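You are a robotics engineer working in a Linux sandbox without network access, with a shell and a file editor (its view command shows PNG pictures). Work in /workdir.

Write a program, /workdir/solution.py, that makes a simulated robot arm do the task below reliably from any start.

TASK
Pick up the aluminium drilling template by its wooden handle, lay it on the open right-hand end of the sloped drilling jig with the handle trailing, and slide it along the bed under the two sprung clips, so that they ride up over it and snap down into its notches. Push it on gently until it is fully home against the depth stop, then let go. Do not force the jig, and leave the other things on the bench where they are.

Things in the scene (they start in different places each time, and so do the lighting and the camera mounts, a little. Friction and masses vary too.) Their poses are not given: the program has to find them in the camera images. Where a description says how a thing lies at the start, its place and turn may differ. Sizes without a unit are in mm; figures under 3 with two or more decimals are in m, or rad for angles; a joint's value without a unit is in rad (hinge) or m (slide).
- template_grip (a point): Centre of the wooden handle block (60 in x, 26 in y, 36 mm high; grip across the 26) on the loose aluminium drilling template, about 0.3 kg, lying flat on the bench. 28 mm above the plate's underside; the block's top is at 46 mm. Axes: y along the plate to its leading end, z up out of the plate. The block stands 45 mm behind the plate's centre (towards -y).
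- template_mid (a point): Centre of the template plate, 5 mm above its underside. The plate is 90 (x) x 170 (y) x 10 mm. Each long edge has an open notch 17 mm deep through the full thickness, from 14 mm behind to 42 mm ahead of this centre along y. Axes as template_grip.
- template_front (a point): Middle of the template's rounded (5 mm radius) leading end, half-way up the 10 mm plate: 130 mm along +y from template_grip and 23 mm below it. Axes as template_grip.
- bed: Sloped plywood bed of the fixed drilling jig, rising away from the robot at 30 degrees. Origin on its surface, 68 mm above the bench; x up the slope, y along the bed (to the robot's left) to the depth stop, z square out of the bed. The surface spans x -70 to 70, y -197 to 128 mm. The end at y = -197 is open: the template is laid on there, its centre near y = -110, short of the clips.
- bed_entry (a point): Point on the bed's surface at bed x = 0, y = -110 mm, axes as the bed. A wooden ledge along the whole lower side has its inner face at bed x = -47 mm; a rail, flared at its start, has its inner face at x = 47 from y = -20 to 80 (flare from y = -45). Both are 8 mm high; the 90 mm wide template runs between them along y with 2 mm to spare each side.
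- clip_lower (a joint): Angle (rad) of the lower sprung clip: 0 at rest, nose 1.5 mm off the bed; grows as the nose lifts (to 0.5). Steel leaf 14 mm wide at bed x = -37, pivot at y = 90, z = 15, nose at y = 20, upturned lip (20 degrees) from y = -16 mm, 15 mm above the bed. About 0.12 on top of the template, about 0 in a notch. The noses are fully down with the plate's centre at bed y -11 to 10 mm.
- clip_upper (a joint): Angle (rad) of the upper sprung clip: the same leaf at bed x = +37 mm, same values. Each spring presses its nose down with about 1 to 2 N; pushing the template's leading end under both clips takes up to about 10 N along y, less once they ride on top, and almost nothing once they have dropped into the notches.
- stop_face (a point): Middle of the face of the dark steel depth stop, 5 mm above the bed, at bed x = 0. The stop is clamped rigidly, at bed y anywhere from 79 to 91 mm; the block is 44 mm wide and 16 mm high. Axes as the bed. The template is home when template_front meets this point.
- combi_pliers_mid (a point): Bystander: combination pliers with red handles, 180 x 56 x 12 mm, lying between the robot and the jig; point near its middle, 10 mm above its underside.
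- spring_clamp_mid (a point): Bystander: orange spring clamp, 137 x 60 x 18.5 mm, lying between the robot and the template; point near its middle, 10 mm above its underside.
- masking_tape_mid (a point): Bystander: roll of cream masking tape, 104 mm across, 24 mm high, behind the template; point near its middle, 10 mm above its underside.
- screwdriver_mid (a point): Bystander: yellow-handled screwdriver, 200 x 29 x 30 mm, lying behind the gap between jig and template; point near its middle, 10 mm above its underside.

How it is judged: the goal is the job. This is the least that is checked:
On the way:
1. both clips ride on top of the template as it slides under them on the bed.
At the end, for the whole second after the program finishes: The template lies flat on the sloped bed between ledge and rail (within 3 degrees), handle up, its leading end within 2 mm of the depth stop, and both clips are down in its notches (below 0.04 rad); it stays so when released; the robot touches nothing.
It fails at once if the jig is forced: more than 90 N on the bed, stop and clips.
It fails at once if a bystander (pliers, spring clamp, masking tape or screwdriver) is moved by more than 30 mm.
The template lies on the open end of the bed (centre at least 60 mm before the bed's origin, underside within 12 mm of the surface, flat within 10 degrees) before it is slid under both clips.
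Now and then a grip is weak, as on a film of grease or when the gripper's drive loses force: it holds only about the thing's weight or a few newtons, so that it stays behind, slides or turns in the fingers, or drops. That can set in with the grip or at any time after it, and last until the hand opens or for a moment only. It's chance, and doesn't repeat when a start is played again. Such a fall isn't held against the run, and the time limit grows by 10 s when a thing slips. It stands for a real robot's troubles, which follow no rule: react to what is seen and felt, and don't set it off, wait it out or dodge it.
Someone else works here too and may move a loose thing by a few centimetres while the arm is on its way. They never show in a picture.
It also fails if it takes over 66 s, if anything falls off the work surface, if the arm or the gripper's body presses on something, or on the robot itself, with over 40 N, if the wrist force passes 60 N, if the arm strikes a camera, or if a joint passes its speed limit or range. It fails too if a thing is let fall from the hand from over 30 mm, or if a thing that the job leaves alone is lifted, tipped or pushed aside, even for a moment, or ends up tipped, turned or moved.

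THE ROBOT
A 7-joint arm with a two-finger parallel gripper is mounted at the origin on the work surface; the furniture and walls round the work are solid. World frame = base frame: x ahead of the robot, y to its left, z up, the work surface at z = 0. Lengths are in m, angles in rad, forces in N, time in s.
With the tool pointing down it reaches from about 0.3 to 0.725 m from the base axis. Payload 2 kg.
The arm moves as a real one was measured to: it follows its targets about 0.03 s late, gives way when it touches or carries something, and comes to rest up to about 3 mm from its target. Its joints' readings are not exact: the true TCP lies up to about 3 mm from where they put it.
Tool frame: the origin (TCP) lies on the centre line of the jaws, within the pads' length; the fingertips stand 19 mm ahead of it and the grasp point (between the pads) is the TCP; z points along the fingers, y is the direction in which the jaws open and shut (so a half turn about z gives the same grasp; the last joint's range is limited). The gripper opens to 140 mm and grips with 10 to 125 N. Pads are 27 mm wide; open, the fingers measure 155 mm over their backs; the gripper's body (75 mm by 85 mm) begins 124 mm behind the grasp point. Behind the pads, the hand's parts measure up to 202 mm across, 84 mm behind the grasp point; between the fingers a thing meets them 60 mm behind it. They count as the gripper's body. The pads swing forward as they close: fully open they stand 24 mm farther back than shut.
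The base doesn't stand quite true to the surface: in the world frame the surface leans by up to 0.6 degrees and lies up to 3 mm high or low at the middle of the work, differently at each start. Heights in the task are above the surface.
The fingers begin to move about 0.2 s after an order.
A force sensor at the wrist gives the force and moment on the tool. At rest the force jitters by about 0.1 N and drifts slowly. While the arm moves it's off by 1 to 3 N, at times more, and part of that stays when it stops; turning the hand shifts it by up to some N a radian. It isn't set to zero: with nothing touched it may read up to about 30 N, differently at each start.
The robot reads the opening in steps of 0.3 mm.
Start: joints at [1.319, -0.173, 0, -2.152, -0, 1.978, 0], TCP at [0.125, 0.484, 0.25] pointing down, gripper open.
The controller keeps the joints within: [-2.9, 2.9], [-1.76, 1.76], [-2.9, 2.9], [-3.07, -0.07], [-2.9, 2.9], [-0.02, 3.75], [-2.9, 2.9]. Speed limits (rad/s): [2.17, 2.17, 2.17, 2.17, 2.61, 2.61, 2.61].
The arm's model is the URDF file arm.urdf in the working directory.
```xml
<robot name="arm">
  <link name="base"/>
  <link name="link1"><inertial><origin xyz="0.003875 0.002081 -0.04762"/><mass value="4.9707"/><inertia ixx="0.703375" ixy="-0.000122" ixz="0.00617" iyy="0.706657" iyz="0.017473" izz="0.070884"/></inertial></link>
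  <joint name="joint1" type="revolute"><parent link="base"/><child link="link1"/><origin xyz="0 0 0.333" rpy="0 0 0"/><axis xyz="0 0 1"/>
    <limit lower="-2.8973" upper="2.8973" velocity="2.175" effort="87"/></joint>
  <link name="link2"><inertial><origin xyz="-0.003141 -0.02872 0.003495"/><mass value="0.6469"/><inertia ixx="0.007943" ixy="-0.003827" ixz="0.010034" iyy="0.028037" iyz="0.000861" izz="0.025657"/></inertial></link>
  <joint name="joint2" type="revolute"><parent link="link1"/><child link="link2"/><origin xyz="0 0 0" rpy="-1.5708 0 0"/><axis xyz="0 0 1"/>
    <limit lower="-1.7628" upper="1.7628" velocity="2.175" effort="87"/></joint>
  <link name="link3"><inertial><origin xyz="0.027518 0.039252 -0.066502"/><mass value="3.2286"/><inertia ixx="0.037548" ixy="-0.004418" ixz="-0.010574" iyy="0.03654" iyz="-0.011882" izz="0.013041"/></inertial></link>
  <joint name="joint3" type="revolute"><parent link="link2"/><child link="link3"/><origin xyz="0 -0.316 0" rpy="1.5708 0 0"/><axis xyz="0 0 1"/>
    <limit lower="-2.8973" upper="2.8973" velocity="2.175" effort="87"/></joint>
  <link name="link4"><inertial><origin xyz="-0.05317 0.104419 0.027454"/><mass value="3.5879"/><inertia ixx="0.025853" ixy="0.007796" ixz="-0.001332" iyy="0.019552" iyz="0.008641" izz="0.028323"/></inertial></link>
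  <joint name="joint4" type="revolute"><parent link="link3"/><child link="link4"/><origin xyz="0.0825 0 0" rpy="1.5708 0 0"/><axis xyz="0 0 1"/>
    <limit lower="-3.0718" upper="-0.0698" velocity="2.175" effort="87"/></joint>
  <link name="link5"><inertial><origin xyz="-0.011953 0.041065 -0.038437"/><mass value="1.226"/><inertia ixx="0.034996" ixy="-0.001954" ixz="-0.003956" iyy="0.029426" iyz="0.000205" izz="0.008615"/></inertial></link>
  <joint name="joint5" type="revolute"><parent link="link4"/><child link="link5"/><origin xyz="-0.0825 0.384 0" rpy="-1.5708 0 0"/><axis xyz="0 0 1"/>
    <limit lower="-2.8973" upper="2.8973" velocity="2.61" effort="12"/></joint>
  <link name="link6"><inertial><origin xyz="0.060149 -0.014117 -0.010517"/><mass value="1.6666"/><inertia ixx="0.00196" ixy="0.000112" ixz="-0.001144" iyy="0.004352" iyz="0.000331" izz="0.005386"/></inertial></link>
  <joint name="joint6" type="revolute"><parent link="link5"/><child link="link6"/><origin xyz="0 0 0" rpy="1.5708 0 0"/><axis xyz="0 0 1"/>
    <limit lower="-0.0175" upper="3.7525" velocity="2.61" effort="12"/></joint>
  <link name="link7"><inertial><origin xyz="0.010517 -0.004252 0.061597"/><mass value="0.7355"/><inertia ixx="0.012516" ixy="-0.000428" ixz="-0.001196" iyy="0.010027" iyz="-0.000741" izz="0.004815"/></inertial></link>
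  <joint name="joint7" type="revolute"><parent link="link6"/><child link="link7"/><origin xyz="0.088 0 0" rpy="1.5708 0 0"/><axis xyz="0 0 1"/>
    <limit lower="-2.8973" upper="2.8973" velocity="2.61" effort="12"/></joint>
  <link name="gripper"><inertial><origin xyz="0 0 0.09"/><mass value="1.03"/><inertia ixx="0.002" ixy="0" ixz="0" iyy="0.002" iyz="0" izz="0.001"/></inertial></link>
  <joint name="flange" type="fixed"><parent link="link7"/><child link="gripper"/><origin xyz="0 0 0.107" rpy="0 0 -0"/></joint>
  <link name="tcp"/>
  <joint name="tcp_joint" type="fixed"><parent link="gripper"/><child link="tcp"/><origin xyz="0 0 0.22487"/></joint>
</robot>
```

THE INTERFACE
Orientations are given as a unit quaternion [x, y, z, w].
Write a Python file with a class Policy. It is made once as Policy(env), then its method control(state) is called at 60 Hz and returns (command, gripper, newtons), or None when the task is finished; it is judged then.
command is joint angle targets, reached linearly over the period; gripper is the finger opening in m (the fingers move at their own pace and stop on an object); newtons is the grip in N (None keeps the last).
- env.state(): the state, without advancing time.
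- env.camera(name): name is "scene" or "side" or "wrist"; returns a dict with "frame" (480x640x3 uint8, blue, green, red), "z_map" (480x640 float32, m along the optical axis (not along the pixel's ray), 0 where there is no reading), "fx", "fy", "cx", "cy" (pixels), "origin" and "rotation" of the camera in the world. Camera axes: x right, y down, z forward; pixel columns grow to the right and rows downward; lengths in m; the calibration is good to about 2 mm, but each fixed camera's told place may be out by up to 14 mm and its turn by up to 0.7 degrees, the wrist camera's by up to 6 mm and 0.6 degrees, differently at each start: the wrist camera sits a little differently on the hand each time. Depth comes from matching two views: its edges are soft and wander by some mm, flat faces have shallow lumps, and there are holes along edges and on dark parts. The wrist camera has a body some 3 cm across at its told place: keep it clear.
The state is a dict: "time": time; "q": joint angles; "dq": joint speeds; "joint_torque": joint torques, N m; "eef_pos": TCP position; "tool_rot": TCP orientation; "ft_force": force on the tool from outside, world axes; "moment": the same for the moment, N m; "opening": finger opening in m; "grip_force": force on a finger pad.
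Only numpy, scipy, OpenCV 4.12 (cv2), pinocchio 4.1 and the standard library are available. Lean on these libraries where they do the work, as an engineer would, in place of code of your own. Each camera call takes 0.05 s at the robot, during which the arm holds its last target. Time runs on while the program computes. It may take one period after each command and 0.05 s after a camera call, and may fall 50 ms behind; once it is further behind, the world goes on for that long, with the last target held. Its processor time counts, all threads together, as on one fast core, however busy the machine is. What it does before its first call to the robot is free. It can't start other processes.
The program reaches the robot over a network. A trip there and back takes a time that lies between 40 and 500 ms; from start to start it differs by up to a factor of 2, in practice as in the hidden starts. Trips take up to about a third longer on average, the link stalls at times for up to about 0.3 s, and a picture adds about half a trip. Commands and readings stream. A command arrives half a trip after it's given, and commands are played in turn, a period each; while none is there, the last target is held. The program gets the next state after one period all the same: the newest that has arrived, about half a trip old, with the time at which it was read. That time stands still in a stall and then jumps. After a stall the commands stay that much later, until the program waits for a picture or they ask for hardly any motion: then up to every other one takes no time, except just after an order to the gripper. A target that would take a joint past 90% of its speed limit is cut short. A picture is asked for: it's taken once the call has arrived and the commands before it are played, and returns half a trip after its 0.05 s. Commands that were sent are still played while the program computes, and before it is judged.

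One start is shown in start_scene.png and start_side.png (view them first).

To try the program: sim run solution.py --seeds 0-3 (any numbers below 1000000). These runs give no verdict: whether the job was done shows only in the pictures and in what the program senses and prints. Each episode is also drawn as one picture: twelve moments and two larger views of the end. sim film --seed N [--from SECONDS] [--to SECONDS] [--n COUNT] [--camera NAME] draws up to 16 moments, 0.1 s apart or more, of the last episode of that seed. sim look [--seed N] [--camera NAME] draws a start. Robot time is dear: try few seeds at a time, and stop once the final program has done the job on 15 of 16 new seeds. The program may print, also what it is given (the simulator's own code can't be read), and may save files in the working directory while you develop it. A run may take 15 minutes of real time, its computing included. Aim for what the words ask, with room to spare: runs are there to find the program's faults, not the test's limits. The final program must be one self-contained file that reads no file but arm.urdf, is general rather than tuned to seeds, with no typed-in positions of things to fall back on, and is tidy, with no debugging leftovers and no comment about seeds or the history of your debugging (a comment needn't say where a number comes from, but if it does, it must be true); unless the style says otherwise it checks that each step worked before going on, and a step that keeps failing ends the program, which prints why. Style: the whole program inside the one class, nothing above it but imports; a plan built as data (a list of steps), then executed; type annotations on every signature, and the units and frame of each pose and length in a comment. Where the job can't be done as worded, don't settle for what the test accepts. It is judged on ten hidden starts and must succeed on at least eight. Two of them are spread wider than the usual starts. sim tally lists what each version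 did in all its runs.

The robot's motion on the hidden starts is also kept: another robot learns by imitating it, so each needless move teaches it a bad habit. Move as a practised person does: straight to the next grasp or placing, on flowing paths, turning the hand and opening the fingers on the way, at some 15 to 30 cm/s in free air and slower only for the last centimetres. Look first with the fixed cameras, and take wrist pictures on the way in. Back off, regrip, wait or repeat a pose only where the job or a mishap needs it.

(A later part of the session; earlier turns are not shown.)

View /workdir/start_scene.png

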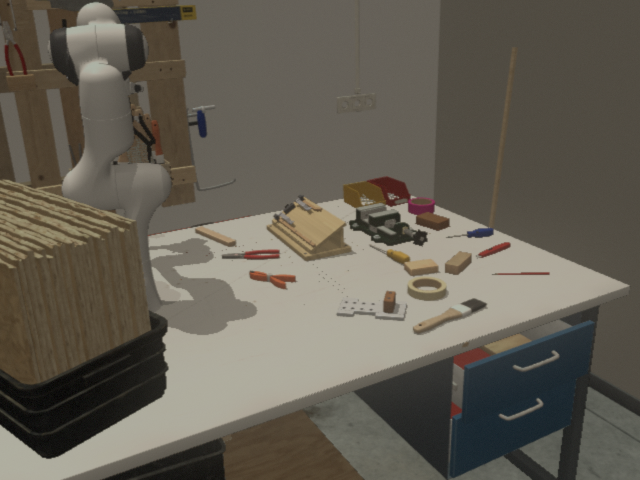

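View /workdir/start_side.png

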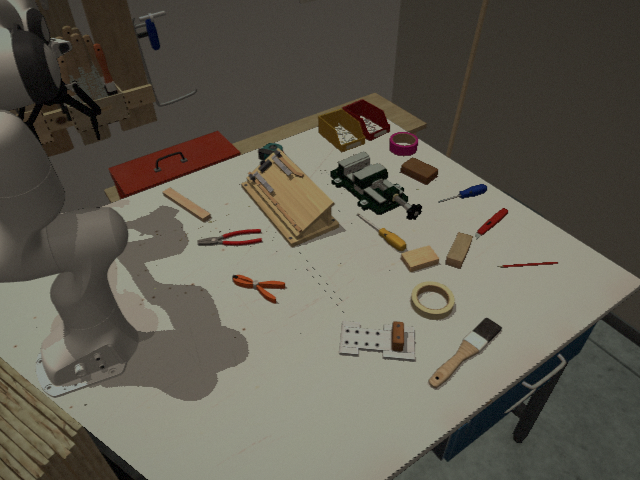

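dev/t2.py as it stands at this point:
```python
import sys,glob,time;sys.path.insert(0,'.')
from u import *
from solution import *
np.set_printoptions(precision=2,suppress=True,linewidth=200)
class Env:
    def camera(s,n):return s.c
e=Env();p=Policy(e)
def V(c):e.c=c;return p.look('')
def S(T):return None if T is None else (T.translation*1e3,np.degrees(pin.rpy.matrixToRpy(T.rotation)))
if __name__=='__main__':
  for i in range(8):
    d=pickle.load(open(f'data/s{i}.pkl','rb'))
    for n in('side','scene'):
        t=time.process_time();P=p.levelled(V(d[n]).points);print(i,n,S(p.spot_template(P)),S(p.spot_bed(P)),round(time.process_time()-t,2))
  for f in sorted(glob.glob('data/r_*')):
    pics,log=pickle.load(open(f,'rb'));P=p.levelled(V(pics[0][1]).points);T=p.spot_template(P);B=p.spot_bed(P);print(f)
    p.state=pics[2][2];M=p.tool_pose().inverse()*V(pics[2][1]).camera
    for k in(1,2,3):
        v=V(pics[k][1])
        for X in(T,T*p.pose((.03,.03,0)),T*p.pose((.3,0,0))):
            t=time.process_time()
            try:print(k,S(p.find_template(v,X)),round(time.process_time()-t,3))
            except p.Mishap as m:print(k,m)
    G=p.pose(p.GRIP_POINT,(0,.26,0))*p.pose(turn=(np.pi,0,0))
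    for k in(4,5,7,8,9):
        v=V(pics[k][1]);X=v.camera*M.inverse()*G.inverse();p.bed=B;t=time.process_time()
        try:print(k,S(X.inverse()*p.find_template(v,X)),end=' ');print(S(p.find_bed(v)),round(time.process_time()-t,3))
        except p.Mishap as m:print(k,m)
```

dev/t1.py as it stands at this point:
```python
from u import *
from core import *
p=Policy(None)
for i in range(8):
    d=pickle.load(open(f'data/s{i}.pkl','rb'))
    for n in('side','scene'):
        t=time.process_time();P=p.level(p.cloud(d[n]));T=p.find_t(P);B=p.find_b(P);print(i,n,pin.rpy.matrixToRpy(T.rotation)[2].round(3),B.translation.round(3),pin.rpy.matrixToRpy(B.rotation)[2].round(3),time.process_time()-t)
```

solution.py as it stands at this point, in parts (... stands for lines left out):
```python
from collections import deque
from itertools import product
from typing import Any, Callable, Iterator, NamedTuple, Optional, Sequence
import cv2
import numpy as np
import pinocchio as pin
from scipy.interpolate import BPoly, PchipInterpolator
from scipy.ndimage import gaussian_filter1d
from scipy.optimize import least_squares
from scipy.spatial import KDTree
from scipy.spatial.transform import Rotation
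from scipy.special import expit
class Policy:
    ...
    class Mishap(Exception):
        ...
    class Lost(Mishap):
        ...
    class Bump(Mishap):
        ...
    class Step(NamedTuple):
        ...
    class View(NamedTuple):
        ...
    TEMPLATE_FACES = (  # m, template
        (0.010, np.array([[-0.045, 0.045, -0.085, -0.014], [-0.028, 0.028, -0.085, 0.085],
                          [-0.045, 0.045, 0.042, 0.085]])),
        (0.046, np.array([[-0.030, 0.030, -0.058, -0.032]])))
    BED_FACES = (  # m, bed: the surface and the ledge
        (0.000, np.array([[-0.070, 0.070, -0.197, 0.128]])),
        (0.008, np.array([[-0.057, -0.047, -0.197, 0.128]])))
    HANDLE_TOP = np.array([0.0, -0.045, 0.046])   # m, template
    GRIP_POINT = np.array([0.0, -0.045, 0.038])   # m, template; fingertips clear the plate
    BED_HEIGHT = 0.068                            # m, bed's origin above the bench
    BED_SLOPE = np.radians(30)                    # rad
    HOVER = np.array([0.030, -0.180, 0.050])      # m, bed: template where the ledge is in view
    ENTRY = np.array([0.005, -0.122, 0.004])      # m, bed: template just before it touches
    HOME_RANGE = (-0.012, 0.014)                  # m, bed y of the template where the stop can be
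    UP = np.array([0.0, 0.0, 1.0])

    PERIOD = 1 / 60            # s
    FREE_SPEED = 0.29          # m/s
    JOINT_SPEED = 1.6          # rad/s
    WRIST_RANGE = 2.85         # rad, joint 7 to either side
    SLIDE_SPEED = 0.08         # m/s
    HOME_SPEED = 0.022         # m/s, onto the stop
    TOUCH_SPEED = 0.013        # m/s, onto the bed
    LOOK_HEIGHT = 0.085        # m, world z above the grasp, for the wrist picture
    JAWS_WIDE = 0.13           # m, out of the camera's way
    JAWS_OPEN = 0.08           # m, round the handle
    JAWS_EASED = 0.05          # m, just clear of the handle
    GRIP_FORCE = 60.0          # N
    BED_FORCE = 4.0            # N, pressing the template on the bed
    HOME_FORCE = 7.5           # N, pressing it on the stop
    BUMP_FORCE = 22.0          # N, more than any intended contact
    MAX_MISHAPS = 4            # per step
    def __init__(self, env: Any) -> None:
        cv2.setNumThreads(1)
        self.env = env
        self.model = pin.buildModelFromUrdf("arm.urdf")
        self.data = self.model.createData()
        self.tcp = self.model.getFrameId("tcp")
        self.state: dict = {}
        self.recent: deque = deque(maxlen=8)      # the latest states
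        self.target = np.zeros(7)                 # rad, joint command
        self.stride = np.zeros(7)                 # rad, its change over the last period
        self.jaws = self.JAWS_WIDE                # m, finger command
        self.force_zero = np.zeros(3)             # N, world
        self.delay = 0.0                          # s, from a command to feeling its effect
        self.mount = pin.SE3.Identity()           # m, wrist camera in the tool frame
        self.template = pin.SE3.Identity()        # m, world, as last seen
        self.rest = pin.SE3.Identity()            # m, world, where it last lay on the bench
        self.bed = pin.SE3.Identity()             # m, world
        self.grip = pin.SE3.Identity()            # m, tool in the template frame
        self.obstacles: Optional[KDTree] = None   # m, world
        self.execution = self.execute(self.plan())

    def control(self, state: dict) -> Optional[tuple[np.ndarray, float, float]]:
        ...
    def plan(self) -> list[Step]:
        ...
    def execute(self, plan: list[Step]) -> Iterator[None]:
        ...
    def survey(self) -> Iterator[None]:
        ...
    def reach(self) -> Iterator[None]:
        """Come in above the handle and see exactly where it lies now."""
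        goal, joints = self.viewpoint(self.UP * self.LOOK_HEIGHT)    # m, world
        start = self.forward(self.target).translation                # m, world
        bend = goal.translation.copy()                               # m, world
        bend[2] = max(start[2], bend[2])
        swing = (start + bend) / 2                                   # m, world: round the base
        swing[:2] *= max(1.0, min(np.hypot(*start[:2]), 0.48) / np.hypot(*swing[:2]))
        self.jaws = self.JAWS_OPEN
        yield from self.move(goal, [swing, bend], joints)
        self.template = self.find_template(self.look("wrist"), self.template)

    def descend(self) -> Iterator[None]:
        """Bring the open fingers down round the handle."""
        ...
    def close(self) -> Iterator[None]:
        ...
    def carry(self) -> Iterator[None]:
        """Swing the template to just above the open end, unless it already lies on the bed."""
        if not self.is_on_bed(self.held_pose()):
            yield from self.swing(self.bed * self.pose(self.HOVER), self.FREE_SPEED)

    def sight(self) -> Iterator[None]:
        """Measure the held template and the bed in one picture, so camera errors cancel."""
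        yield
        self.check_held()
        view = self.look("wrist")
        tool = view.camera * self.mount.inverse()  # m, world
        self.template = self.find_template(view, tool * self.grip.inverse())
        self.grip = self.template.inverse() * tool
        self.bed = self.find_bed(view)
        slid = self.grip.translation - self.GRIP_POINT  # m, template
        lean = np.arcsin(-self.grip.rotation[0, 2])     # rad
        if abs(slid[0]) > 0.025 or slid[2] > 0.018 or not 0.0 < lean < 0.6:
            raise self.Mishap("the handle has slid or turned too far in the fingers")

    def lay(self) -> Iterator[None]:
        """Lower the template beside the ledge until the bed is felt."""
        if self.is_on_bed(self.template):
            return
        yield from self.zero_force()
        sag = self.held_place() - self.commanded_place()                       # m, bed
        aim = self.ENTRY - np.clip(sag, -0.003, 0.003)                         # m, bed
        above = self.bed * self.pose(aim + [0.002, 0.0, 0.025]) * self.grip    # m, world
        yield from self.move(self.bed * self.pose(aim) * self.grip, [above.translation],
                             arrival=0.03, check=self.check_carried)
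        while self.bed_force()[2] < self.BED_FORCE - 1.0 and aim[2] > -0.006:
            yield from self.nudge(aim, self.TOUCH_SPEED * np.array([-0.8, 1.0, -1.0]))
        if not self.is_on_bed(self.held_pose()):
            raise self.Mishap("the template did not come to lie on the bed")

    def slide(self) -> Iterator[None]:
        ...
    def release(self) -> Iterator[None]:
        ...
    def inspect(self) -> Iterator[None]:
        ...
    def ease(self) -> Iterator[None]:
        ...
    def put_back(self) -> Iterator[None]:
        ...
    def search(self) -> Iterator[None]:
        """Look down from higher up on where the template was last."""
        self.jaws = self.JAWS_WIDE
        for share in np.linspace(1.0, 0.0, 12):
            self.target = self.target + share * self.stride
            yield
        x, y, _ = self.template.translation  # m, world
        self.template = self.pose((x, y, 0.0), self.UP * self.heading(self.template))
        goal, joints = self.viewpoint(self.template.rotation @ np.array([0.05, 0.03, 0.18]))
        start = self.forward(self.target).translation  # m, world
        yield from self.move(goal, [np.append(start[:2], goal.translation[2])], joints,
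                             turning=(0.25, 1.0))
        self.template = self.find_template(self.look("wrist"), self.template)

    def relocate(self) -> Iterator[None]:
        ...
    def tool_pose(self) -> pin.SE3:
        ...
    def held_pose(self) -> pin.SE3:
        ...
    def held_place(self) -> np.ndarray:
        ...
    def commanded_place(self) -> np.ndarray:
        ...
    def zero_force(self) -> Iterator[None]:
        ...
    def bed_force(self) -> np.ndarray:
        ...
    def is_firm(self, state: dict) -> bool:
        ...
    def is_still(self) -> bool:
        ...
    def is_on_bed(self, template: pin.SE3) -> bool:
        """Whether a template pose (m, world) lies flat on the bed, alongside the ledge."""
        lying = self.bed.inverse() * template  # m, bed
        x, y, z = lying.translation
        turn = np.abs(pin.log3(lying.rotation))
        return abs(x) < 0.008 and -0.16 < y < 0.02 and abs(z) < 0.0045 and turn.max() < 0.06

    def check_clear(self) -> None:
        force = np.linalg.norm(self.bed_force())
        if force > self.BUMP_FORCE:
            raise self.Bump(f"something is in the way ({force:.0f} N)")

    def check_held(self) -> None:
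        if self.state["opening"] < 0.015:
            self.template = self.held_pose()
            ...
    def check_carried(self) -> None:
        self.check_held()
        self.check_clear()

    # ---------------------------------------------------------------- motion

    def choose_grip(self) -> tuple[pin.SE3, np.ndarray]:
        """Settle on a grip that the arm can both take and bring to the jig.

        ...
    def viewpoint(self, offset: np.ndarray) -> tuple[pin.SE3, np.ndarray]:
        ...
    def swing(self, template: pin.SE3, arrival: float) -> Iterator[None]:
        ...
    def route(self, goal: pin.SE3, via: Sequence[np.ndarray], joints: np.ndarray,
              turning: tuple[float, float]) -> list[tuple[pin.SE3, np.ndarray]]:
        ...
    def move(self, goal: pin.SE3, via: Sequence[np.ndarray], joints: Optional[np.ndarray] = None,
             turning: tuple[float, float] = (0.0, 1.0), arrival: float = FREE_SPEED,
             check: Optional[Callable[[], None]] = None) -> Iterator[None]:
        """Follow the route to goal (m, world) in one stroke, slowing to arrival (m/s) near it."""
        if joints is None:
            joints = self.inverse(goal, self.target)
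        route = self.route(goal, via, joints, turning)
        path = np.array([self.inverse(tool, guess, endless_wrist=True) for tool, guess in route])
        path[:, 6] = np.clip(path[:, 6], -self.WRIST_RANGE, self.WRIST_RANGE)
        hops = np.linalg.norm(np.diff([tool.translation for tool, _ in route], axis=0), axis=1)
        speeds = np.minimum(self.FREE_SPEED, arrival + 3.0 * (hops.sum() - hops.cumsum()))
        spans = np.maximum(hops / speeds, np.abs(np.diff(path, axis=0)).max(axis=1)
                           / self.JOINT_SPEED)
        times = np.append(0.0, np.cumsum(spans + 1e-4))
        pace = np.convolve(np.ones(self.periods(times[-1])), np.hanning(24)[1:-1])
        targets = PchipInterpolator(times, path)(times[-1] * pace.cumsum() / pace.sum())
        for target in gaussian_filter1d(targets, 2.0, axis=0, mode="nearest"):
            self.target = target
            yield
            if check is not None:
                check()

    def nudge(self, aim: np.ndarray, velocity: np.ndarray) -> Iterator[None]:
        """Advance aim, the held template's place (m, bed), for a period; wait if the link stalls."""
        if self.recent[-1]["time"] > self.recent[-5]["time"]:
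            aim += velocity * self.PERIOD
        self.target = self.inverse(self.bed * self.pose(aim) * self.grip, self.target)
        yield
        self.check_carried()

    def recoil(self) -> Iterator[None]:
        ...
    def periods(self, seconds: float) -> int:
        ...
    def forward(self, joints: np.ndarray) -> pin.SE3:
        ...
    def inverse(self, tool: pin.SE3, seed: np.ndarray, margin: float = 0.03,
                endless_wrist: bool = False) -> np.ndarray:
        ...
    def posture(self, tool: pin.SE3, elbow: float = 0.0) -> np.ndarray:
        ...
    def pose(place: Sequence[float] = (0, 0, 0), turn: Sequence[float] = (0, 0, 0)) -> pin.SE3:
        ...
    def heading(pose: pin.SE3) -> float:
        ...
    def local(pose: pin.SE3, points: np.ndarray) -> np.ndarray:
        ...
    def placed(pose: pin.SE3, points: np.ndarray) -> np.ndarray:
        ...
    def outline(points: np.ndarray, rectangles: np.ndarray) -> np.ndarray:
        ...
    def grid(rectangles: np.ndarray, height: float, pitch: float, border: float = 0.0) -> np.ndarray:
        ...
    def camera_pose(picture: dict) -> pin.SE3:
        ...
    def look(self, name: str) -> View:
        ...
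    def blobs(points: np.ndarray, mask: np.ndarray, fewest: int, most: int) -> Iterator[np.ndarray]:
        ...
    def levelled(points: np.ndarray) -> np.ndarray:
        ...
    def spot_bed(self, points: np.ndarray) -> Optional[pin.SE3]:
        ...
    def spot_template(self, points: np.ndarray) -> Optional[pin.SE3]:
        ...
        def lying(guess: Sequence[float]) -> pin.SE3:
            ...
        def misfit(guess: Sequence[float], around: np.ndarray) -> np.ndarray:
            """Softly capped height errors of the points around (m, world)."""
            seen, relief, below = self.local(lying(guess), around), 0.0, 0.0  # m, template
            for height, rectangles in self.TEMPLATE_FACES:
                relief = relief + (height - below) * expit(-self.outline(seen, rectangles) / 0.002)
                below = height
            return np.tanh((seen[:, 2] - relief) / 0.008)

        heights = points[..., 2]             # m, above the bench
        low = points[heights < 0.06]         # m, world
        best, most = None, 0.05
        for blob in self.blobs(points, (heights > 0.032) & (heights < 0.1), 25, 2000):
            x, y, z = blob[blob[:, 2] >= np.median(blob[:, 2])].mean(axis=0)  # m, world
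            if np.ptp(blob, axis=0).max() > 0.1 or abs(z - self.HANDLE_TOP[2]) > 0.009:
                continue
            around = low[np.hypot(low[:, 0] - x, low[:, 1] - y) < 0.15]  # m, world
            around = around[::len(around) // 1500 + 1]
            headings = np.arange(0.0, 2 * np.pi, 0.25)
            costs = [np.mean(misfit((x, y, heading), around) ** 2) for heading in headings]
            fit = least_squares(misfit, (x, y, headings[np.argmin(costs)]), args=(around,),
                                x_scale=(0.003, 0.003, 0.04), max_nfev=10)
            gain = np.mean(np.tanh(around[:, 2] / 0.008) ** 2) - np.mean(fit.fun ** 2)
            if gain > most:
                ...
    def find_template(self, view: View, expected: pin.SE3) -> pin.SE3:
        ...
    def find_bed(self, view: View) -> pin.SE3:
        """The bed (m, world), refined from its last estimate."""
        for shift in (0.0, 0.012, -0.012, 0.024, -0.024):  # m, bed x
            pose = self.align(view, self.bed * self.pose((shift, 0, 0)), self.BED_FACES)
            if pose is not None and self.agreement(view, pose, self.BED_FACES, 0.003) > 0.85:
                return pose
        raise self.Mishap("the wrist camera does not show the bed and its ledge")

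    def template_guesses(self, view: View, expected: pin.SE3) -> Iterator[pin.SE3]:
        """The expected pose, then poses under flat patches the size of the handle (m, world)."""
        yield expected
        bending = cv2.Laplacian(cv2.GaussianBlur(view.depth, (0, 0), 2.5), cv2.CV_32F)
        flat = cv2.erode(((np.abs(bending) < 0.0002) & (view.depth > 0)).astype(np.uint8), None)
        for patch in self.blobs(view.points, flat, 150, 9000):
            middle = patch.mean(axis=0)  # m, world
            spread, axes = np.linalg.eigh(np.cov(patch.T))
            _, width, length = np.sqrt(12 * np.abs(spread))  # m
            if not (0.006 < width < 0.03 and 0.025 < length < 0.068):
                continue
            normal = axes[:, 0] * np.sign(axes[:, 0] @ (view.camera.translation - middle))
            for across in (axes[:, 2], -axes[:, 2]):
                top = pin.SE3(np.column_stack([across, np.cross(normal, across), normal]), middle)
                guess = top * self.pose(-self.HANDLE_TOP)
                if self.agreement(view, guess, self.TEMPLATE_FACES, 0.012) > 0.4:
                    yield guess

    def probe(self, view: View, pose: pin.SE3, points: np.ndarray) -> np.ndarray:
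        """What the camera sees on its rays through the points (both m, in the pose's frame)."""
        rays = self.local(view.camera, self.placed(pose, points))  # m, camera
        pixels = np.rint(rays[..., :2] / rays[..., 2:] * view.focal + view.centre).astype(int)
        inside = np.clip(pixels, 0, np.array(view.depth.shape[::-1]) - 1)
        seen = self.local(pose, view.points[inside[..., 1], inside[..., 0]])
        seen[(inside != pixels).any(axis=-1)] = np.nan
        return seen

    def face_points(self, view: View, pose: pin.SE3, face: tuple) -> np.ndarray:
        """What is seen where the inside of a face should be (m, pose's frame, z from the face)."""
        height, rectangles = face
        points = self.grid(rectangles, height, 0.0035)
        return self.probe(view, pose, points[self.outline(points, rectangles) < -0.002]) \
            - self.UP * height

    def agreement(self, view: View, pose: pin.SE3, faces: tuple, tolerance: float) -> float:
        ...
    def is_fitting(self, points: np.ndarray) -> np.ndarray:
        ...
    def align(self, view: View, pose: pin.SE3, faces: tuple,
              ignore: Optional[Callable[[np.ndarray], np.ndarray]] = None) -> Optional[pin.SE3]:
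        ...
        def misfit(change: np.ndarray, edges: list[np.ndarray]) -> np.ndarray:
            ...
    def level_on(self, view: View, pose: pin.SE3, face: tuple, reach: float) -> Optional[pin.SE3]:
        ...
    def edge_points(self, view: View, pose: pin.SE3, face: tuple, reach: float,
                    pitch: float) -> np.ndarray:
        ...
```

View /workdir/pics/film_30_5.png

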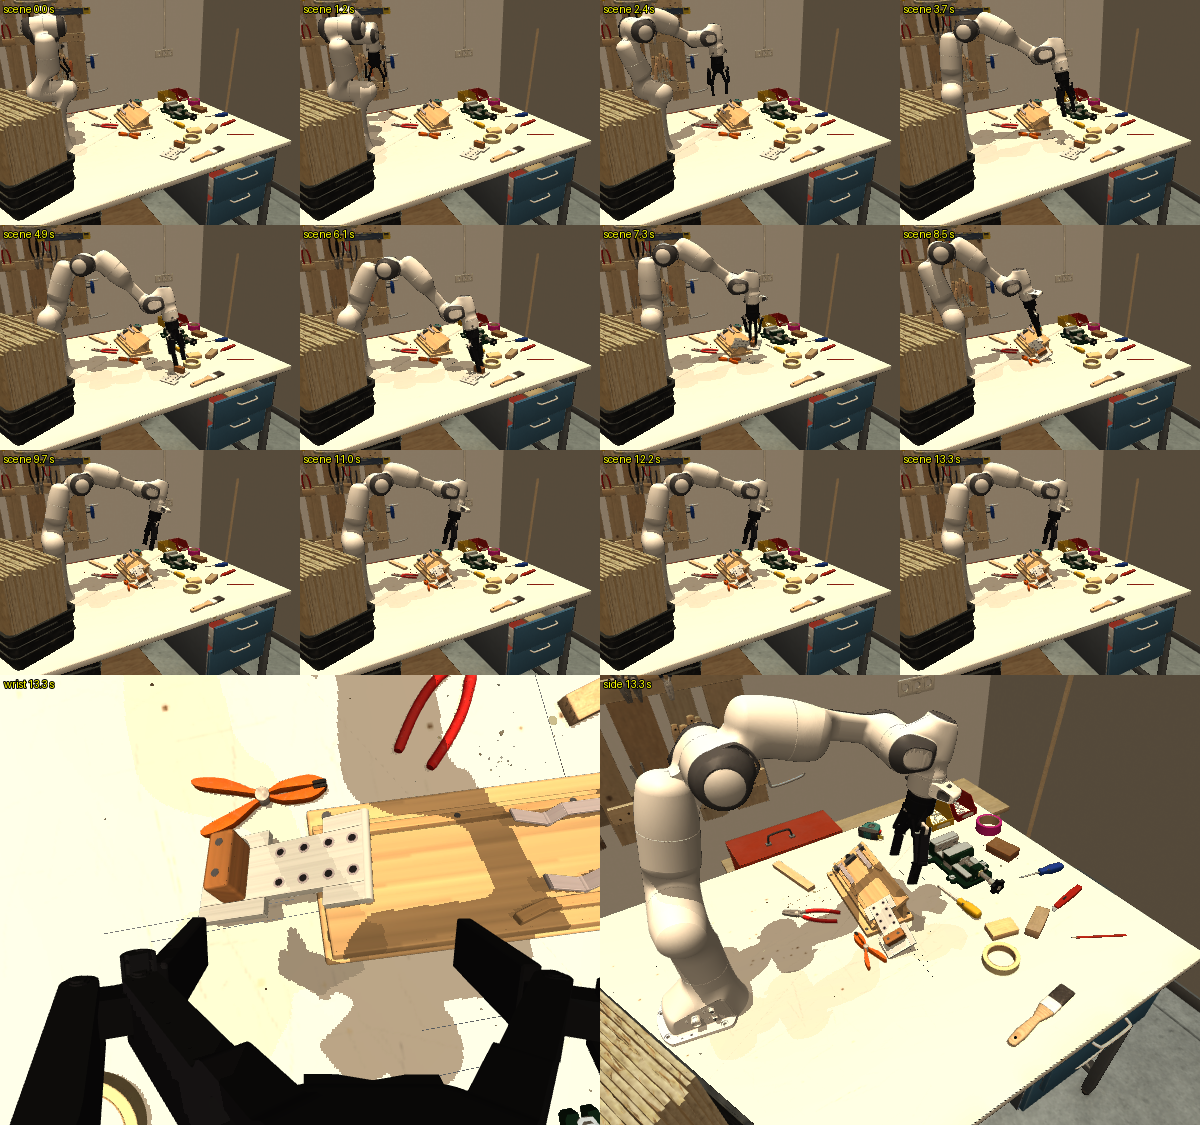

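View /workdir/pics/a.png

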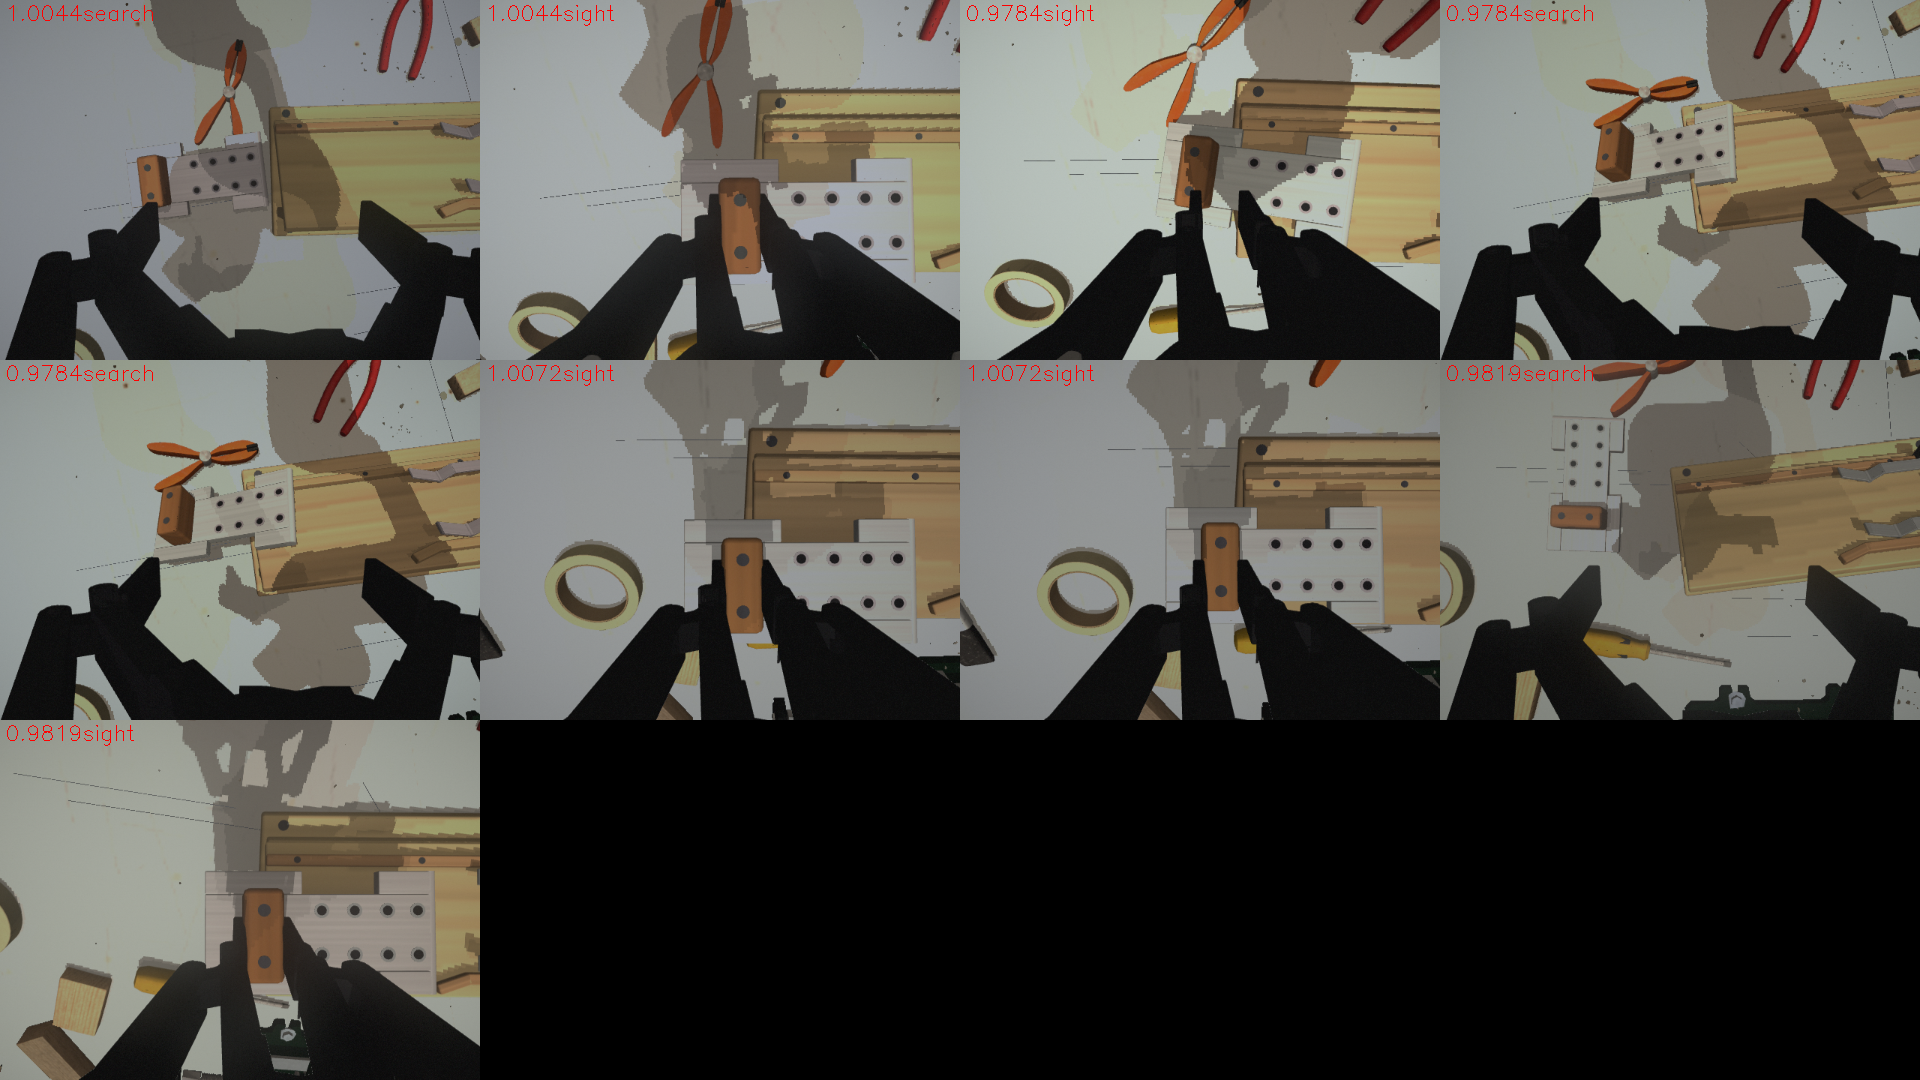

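```bash
cd /workdir; mkdir -p data/keep; cp data/run_* data/keep; (cat dev/edh.py; cat <<'E'
R("[0.030, -0.180, 0.050]","[0.030, -0.162, 0.050]")
R("    JOINT_SPEED = 1.6          # rad/s\n","")
R("    UP = np","    JOINT_SPEEDS = np.repeat([1.15, 1.6], [4, 3])  # rad/s\n    UP = np")
R('''np.abs(np.diff(path, axis=0)).max(axis=1)
                           / self.JOINT_SPEED)''','''
                           np.abs(np.diff(path, axis=0) / self.JOINT_SPEEDS).max(axis=1))''')
R("hops / speeds, \n","hops / speeds,\n")
R('''        self.target = self.inverse(self.bed * self.pose(aim) * self.grip, self.target)
''','''        step = self.inverse(self.bed * self.pose(aim) * self.grip, self.target) - self.target
        haste = np.abs(step / self.PERIOD / self.JOINT_SPEEDS).max()
        self.target = self.target + step / max(1.0, haste / 0.6)
''')
R('''        if not self.is_on_bed(self.held_pose()):
            yield from self.swing(self.bed''','''        if not self.is_laid(self.held_pose()):
            yield from self.swing(self.bed''')
R('''        if not self.is_on_bed(self.held_pose()):
            yield from self.swing(self.pose''','''        if not self.is_laid(self.held_pose()):
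            yield from self.swing(self.pose''')
R("        if self.is_on_bed(self.template):\n            return","        if self.is_laid(self.template):\n            return")
R('''    def check_clear(self) -> None:
        force = np.linalg.norm(self.bed_force())
        if force > self.BUMP_FORCE:''','''    def is_laid(self, template: pin.SE3) -> bool:
        """Whether a template pose (m, world) is on the bed or anywhere under the clips."""
        x, y, z = self.bed.actInv(template.translation)  # m, bed
        return self.is_on_bed(template) or (abs(x) < 0.02 and -0.1 < y < 0.03 and -0.02 < z < 0.008)

    def check_clear(self, limit: float = BUMP_FORCE) -> None:
        force = np.linalg.norm(self.bed_force())
        if force > limit:''')
R('''        self.check_clear()

''','''        self.check_clear()

    def check_lowered(self) -> None:
        self.check_held()
        self.check_clear(self.BUMP_FORCE / 2)

''')
R("arrival=0.03, check=self.check_carried)","arrival=0.03, check=self.check_lowered)")
R('''        if abs(slid[0]) > 0.025''','''        if slid[2] > 0.04:
            raise self.Lost("the template lies below the fingers")
        if abs(slid[0]) > 0.025''')
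R('''        goal, joints = self.viewpoint(self.template.rotation @ np.array([0.05, 0.03, 0.18]))
''','''        offsets = np.array([[0.05, 0.0, 0.18], [0.13, -0.08, 0.21], [0.0, 0.1, 0.21]])  # m, template
        offset = offsets[self.vain_searches % len(offsets)]             # m, template
        self.vain_searches += 1
        goal, joints = self.viewpoint(self.template.rotation @ offset)  # m, world
''')
R('''self.template)

    def relocate''','''self.template)
        self.vain_searches = 0

    def relocate''')
R("on where the template was last.","on where the template was last, from a new side each time.")
R("        self.execution =","        self.vain_searches = 0\n        self.execution =")
B("    def template_guesses","    def probe",'''    def template_guesses(self, view: View, expected: pin.SE3) -> Iterator[pin.SE3]:
        """The expected pose, then poses that flat patches in view suggest (m, world)."""
        yield expected
        bending = cv2.Laplacian(cv2.GaussianBlur(view.depth, (0, 0), 2.5), cv2.CV_32F)
        flat = cv2.erode(((np.abs(bending) < 0.0002) & (view.depth > 0)).astype(np.uint8), None)
        for patch in self.blobs(view.points, flat, 150, 40000):
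            middle = patch.mean(axis=0)  # m, world
            spread, axes = np.linalg.eigh(np.cov(patch.T))
            _, width, length = np.sqrt(12 * np.abs(spread))  # m
            normal = axes[:, 0] * np.sign(axes[:, 0] @ (view.camera.translation - middle))
            plane = pin.SE3(np.column_stack([axes[:, 2], np.cross(normal, axes[:, 2]), normal]),
                            middle)  # m, world
            handles = []             # m, plane: the handle's top
            if 0.006 < width < 0.03 and 0.025 < length < 0.068:  # the patch may be that top
                handles = [self.pose(), self.pose(turn=self.UP * np.pi)]
            elif 0.02 < width < 0.1 and 0.05 < length < 0.2:     # the patch may be the plate
                seen = self.local(plane, view.points[::2, ::2])  # m, plane
                top = seen[(np.abs(seen[..., 2] - 0.036) < 0.003)
                           & (np.hypot(seen[..., 0], seen[..., 1]) < 0.11)]  # m, plane
                if len(top) > 10:
                    crowds = KDTree(top).query_ball_point(top[::4], 0.035)
                    place = top[max(crowds, key=len)].mean(axis=0)  # m, plane
                    handles = [self.pose(place, self.UP * np.arctan2(place[0], -place[1]))]
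            for handle in handles:
                guess = plane * handle * self.pose(-self.HANDLE_TOP)  # m, world
                if self.agreement(view, guess, self.TEMPLATE_FACES, 0.012) > 0.4:
                    yield guess

''')
open('solution.py','w').write(s)
E
) | python3 -
cat > dev/t4.py <<'E'
from t2 import *
import solution
for f in sorted(glob.glob('data/keep/run_*')):
    pics,log=pickle.load(open(f,'rb'));dq=np.array([l[1]['dq'] for l in log])/p.model.velocityLimit;i,j=np.unravel_index(abs(dq).argmax(),dq.shape);print(f,log[i][0],j+1,dq[i,j].round(2))
    for n,c,st,T,B in pics:
        v=V(c);p.bed=pin.SE3(B);t=time.process_time()
        if n=='wrist':
            r=[]
            for g in list(p.template_guesses(v,None))[1:]:
                X=p.align(v,g,p.TEMPLATE_FACES,p.is_fitting);r.append(X and (X.translation*1e3,round(float(p.agreement(v,X,p.TEMPLATE_FACES,.003)),2)))
            print('  ',st,r,round(time.process_time()-t,2))
E
OMP_NUM_THREADS=1 python3 dev/t4.py
sed 's/^            if gain > most:/            print(round(gain,3),round(np.hypot(x,y),2),end=" | ")\n&/' solution.py > dev/sg.py; cat > dev/t5.py <<'E'
from t2 import *
import sg
q=sg.Policy(e)
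for i in range(8):
    d=pickle.load(open(f'data/s{i}.pkl','rb'))
    for n in('side','scene'):q.spot_template(p.levelled(V(d[n]).points));print(n)
for n,c,*_ in pickle.load(open('data/keep/run_0.9784.pkl','rb'))[0]:
    if n!='wrist':q.spot_template(p.levelled(V(c).points));print(n)
E
python3 dev/t5.py
```

```text
data/keep/run_0.9629.pkl carry 7 -0.61
   reach [None, None, (array([ 495.29, -362.34,   -1.42]), 0.99), (array([ 495.24, -362.35,   -1.41]), 0.99), None] 0.07
   sight [None, (array([560.76,  51.67, 117.9 ]), 0.99), (array([560.81,  51.7 , 117.94]), 0.99)] 0.1
   sight [(array([561.37, 111.44,  49.65]), 0.0), (array([584.49, 197.36,  69.97]), 0.99)] 0.05
   inspect [None, (array([539.98,  71.63,  39.35]), 0.0), (array([588.34, 221.16,  70.79]), 1.0), None, None, (array([848.42, 150.83,  29.19]), 0.33), (array([829.5 , 247.33,   6.97]), 0.6)] 0.12
data/keep/run_0.9700.pkl carry 7 0.61
   reach [(array([ 559.58, -211.36,    2.39]), 0.98), (array([ 636.66, -256.6 ,    2.21]), 0.53), (array([ 559.58, -211.33,    2.39]), 0.98), None, None, None, None] 0.11
   sight [None, (array([499.16, 184.05,  13.86]), 0.0), (array([513.86, 105.02, 119.96]), 0.98), (array([513.73, 105.01, 119.89]), 0.97)] 0.14
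   release [(array([546.59, 164.79,  65.92]), 0.03), (array([559.44, 273.09,  72.49]), 0.99)] 0.05
   release [(array([564.67, 161.56,  76.43]), 0.09), (array([559.51, 273.06,  72.61]), 0.99)] 0.05
   release [(array([559.19, 273.17,  72.4 ]), 0.99)] 0.03
   release [(array([545.32, 165.08,  65.13]), 0.06), (array([559.7 , 273.03,  72.72]), 0.99)] 0.05
data/keep/run_0.9784.pkl search 4 0.8
   reach [(array([ 612.93, -340.46,   -5.67]), 0.56), (array([ 531.89, -379.27,   -5.79]), 0.98), (array([ 531.9 , -379.33,   -5.79]), 0.98), (array([ 612.93, -340.74,   -5.67]), 0.56), None] 0.11
   sight [(array([502.79,  -6.13,  64.72]), 0.98), (array([502.83,  -6.13,  64.73]), 0.98), None, None] 0.08
   search [None, None, (array([484.81, -46.48,  47.32]), 0.97)] 0.05
   search [None, None, (array([484.74, -46.65,  47.25]), 0.98)] 0.05
data/keep/run_0.9791.pkl carry 7 0.59
   reach [(array([ 444.9 , -224.19,   -2.53]), 0.99), None, (array([ 444.92, -224.19,   -2.53]), 0.99), None, None, None] 0.07
   sight [(array([532.08, -68.55, 121.67]), 0.98), (array([532.08, -68.57, 121.69]), 0.98)] 0.09
   inspect [(array([549.74, -63.98,  58.11]), 0.0), (array([562.39,  77.85,  65.03]), 0.99), None, None, None, None, None, None, None, (array([882.11,  48.72,  -3.53]), 0.06)] 0.13
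   reach [(array([534.23, -17.13,  45.6 ]), 0.07), (array([562.5 ,  77.79,  64.96]), 0.99), (array([525.35,  27.36,  48.48]), 0.46), (array([823.37, 149.44,  21.47]), 0.0)] 0.1
   sight [(array([535.02, -16.94,  45.76]), 0.02), (array([562.46,  75.08,  64.85]), 0.99)] 0.05
   inspect [(array([515.86, -52.47,  38.6 ]), 0.0), (array([563.66,  87.24,  65.05]), 0.99), None, None] 0.07
data/keep/run_0.9803.pkl carry 7 0.65
   reach [(array([ 385.64, -325.63,   -3.93]), 1.0), (array([ 385.67, -325.62,   -3.92]), 1.0), (array([ 467.61, -288.18,   -2.91]), 0.57)] 0.07
   search [None, None, None, (array([ 393.86, -320.48,   -4.57]), 0.99), (array([ 393.84, -320.48,   -4.57]), 0.99), None] 0.09
   sight [(array([588.02, -39.02, 121.69]), 0.98), (array([588.04, -39.  , 121.7 ]), 0.98), None] 0.1
   inspect [None, (array([581.76, -11.48,  58.21]), 0.0), (array([570.03, 143.53,  65.32]), 1.0), None, None, None, (array([829.5 , 140.13,   3.14]), 0.36), (array([864.62, 222.31,   4.87]), 0.41)] 0.13
data/keep/run_0.9819.pkl search 4 0.8
   reach [(array([ 682.3 , -192.25,   19.85]), 0.0), None, (array([615.31, -58.33,  -0.59]), 0.64), (array([ 609.34, -148.29,   -0.05]), 1.0), (array([615.54, -58.39,  -0.61]), 0.64)] 0.12
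   search [(array([ 528.22, -124.51,    1.75]), 0.99), None, (array([558.6 , 234.65,  54.4 ]), 0.0), (array([ 617.93, -128.81,   -0.08]), 0.59), (array([ 528.22, -124.52,    1.74]), 0.99), None, None, None, None] 0.13
   sight [None, (array([571.03,  24.78, 113.32]), 0.99), (array([570.97,  24.77, 113.29]), 0.99), (array([ 821.92, -240.68,   14.17]), 0.0), None] 0.14
   inspect [(array([582.68,  78.88,  55.85]), 0.0), (array([567.52, 180.98,  65.05]), 1.0), None, (array([844.4 , 164.65,  27.92]), 0.04), (array([844.49, 165.56,  -2.8 ]), 0.26)] 0.11
data/keep/run_0.9852.pkl carry 7 0.61
   reach [(array([ 514.41, -181.93,   -4.4 ]), 0.99), None, (array([ 514.45, -182.02,   -4.41]), 0.99), None] 0.07
   sight [None, (array([547.82,  15.91, 123.02]), 0.99), (array([547.77,  15.89, 122.99]), 0.99), None] 0.11
   inspect [None, None, None, None, (array([554.8 ,  27.67,  59.12]), 0.0), (array([570.12, 176.57,  66.63]), 1.0), None, (array([861.1 ,  74.96,  18.09]), 0.44), (array([853.59, 161.14,  23.82]), 0.53), (array([ 853.55, -258.63,    7.28]), 0.0)] 0.14
data/keep/run_0.9967.pkl put back 7 -0.41
   reach [None, (array([ 556.25, -395.98,   -0.99]), 0.52), (array([ 509.98, -318.58,   -0.17]), 1.0)] 0.05
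   sight [None, (array([574.55,  72.86, 122.97]), 0.99), (array([574.66,  72.79, 123.03]), 0.99)] 0.09
   search [(array([ 508.46, -316.17,   -0.81]), 1.0), None, (array([ 508.43, -316.18,   -0.8 ]), 1.0)] 0.06
   sight [None, (array([540.32, 149.23,  38.28]), 0.0), (array([577.25,  88.14, 122.62]), 0.99), (array([577.28,  88.13, 122.64]), 0.99)] 0.12
   inspect [(array([576.75, 156.07,  58.58]), 0.02), (array([556.97, 258.65,  65.83]), 1.0), None, (array([683.89, 501.29, -11.86]), 0.58)] 0.09
data/keep/run_1.0007.pkl carry 1 0.82
   reach [(array([ 464.27, -184.26,   -0.35]), 0.99), (array([ 464.28, -184.28,   -0.35]), 0.99), (array([476.65, -95.42,  -0.12]), 0.5), None] 0.09
   sight [(array([533.47, 155.67, 120.67]), 0.98), (array([533.5 , 155.62, 120.68]), 0.98), None, None] 0.12
   inspect [(array([522.49, 235.  ,  58.12]), 0.0), (array([498.8 , 342.53,  66.9 ]), 1.0), None, None, (array([682.98, 450.37, -12.64]), 0.95), None, None, None, (array([880.34,  56.61,   1.24]), 0.05)] 0.14
data/keep/run_1.0044.pkl carry 4 -0.87
   reach [(array([ 408.07, -305.04,   -2.08]), 1.0), None, (array([ 408.09, -305.06,   -2.07]), 1.0), None] 0.07
   search [None, None, (array([ 491.18, -100.15,    7.71]), 0.99), None, (array([ 491.18, -100.15,    7.7 ]), 0.99), None] 0.08
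   sight [(array([498.92,  10.71, 117.97]), 1.0), (array([498.95,  10.71, 118.  ]), 1.0)] 0.09
   inspect [None, (array([529.26,  76.6 ,  56.51]), 0.0), (array([538.51, 191.24,  61.72]), 1.0), None] 0.06
data/keep/run_1.0072.pkl carry 7 0.6
   reach [(array([ 458.62, -279.84,    5.84]), 0.99), None, (array([ 458.59, -279.88,    5.84]), 0.99)] 0.06
   sight [(array([591.24, -98.98, 122.73]), 0.98), (array([591.28, -98.99, 122.74]), 0.98), None] 0.1
   sight [(array([584.32,  -8.04,  60.35]), 0.97), (array([ 581.98, -108.65,  104.12]), 0.99), (array([ 581.98, -108.69,  104.14]), 0.99)] 0.27
   inspect [None, (array([553.15, -74.26,  45.21]), 0.0), (array([587.87,  70.94,  71.79]), 1.0), None, None, (array([904.97,  75.06,  41.45]), 0.0), None, None, None, None] 0.12
0.115 0.64 | side
0.088 0.65 | scene
0.116 0.5 | side
0.096 0.5 | scene
0.129 0.58 | side
0.045 0.56 | scene
0.13 0.56 | side
0.134 0.55 | scene
0.065 0.83 | 0.11 0.52 | side
0.062 0.52 | scene
0.125 0.67 | side
0.046 0.67 | scene
0.039 0.85 | 0.12 0.59 | side
0.111 0.58 | scene
0.125 0.57 | side
0.116 0.57 | scene
0.125 0.67 | side
side
scene
0.063 0.83 | side
side
scene
```

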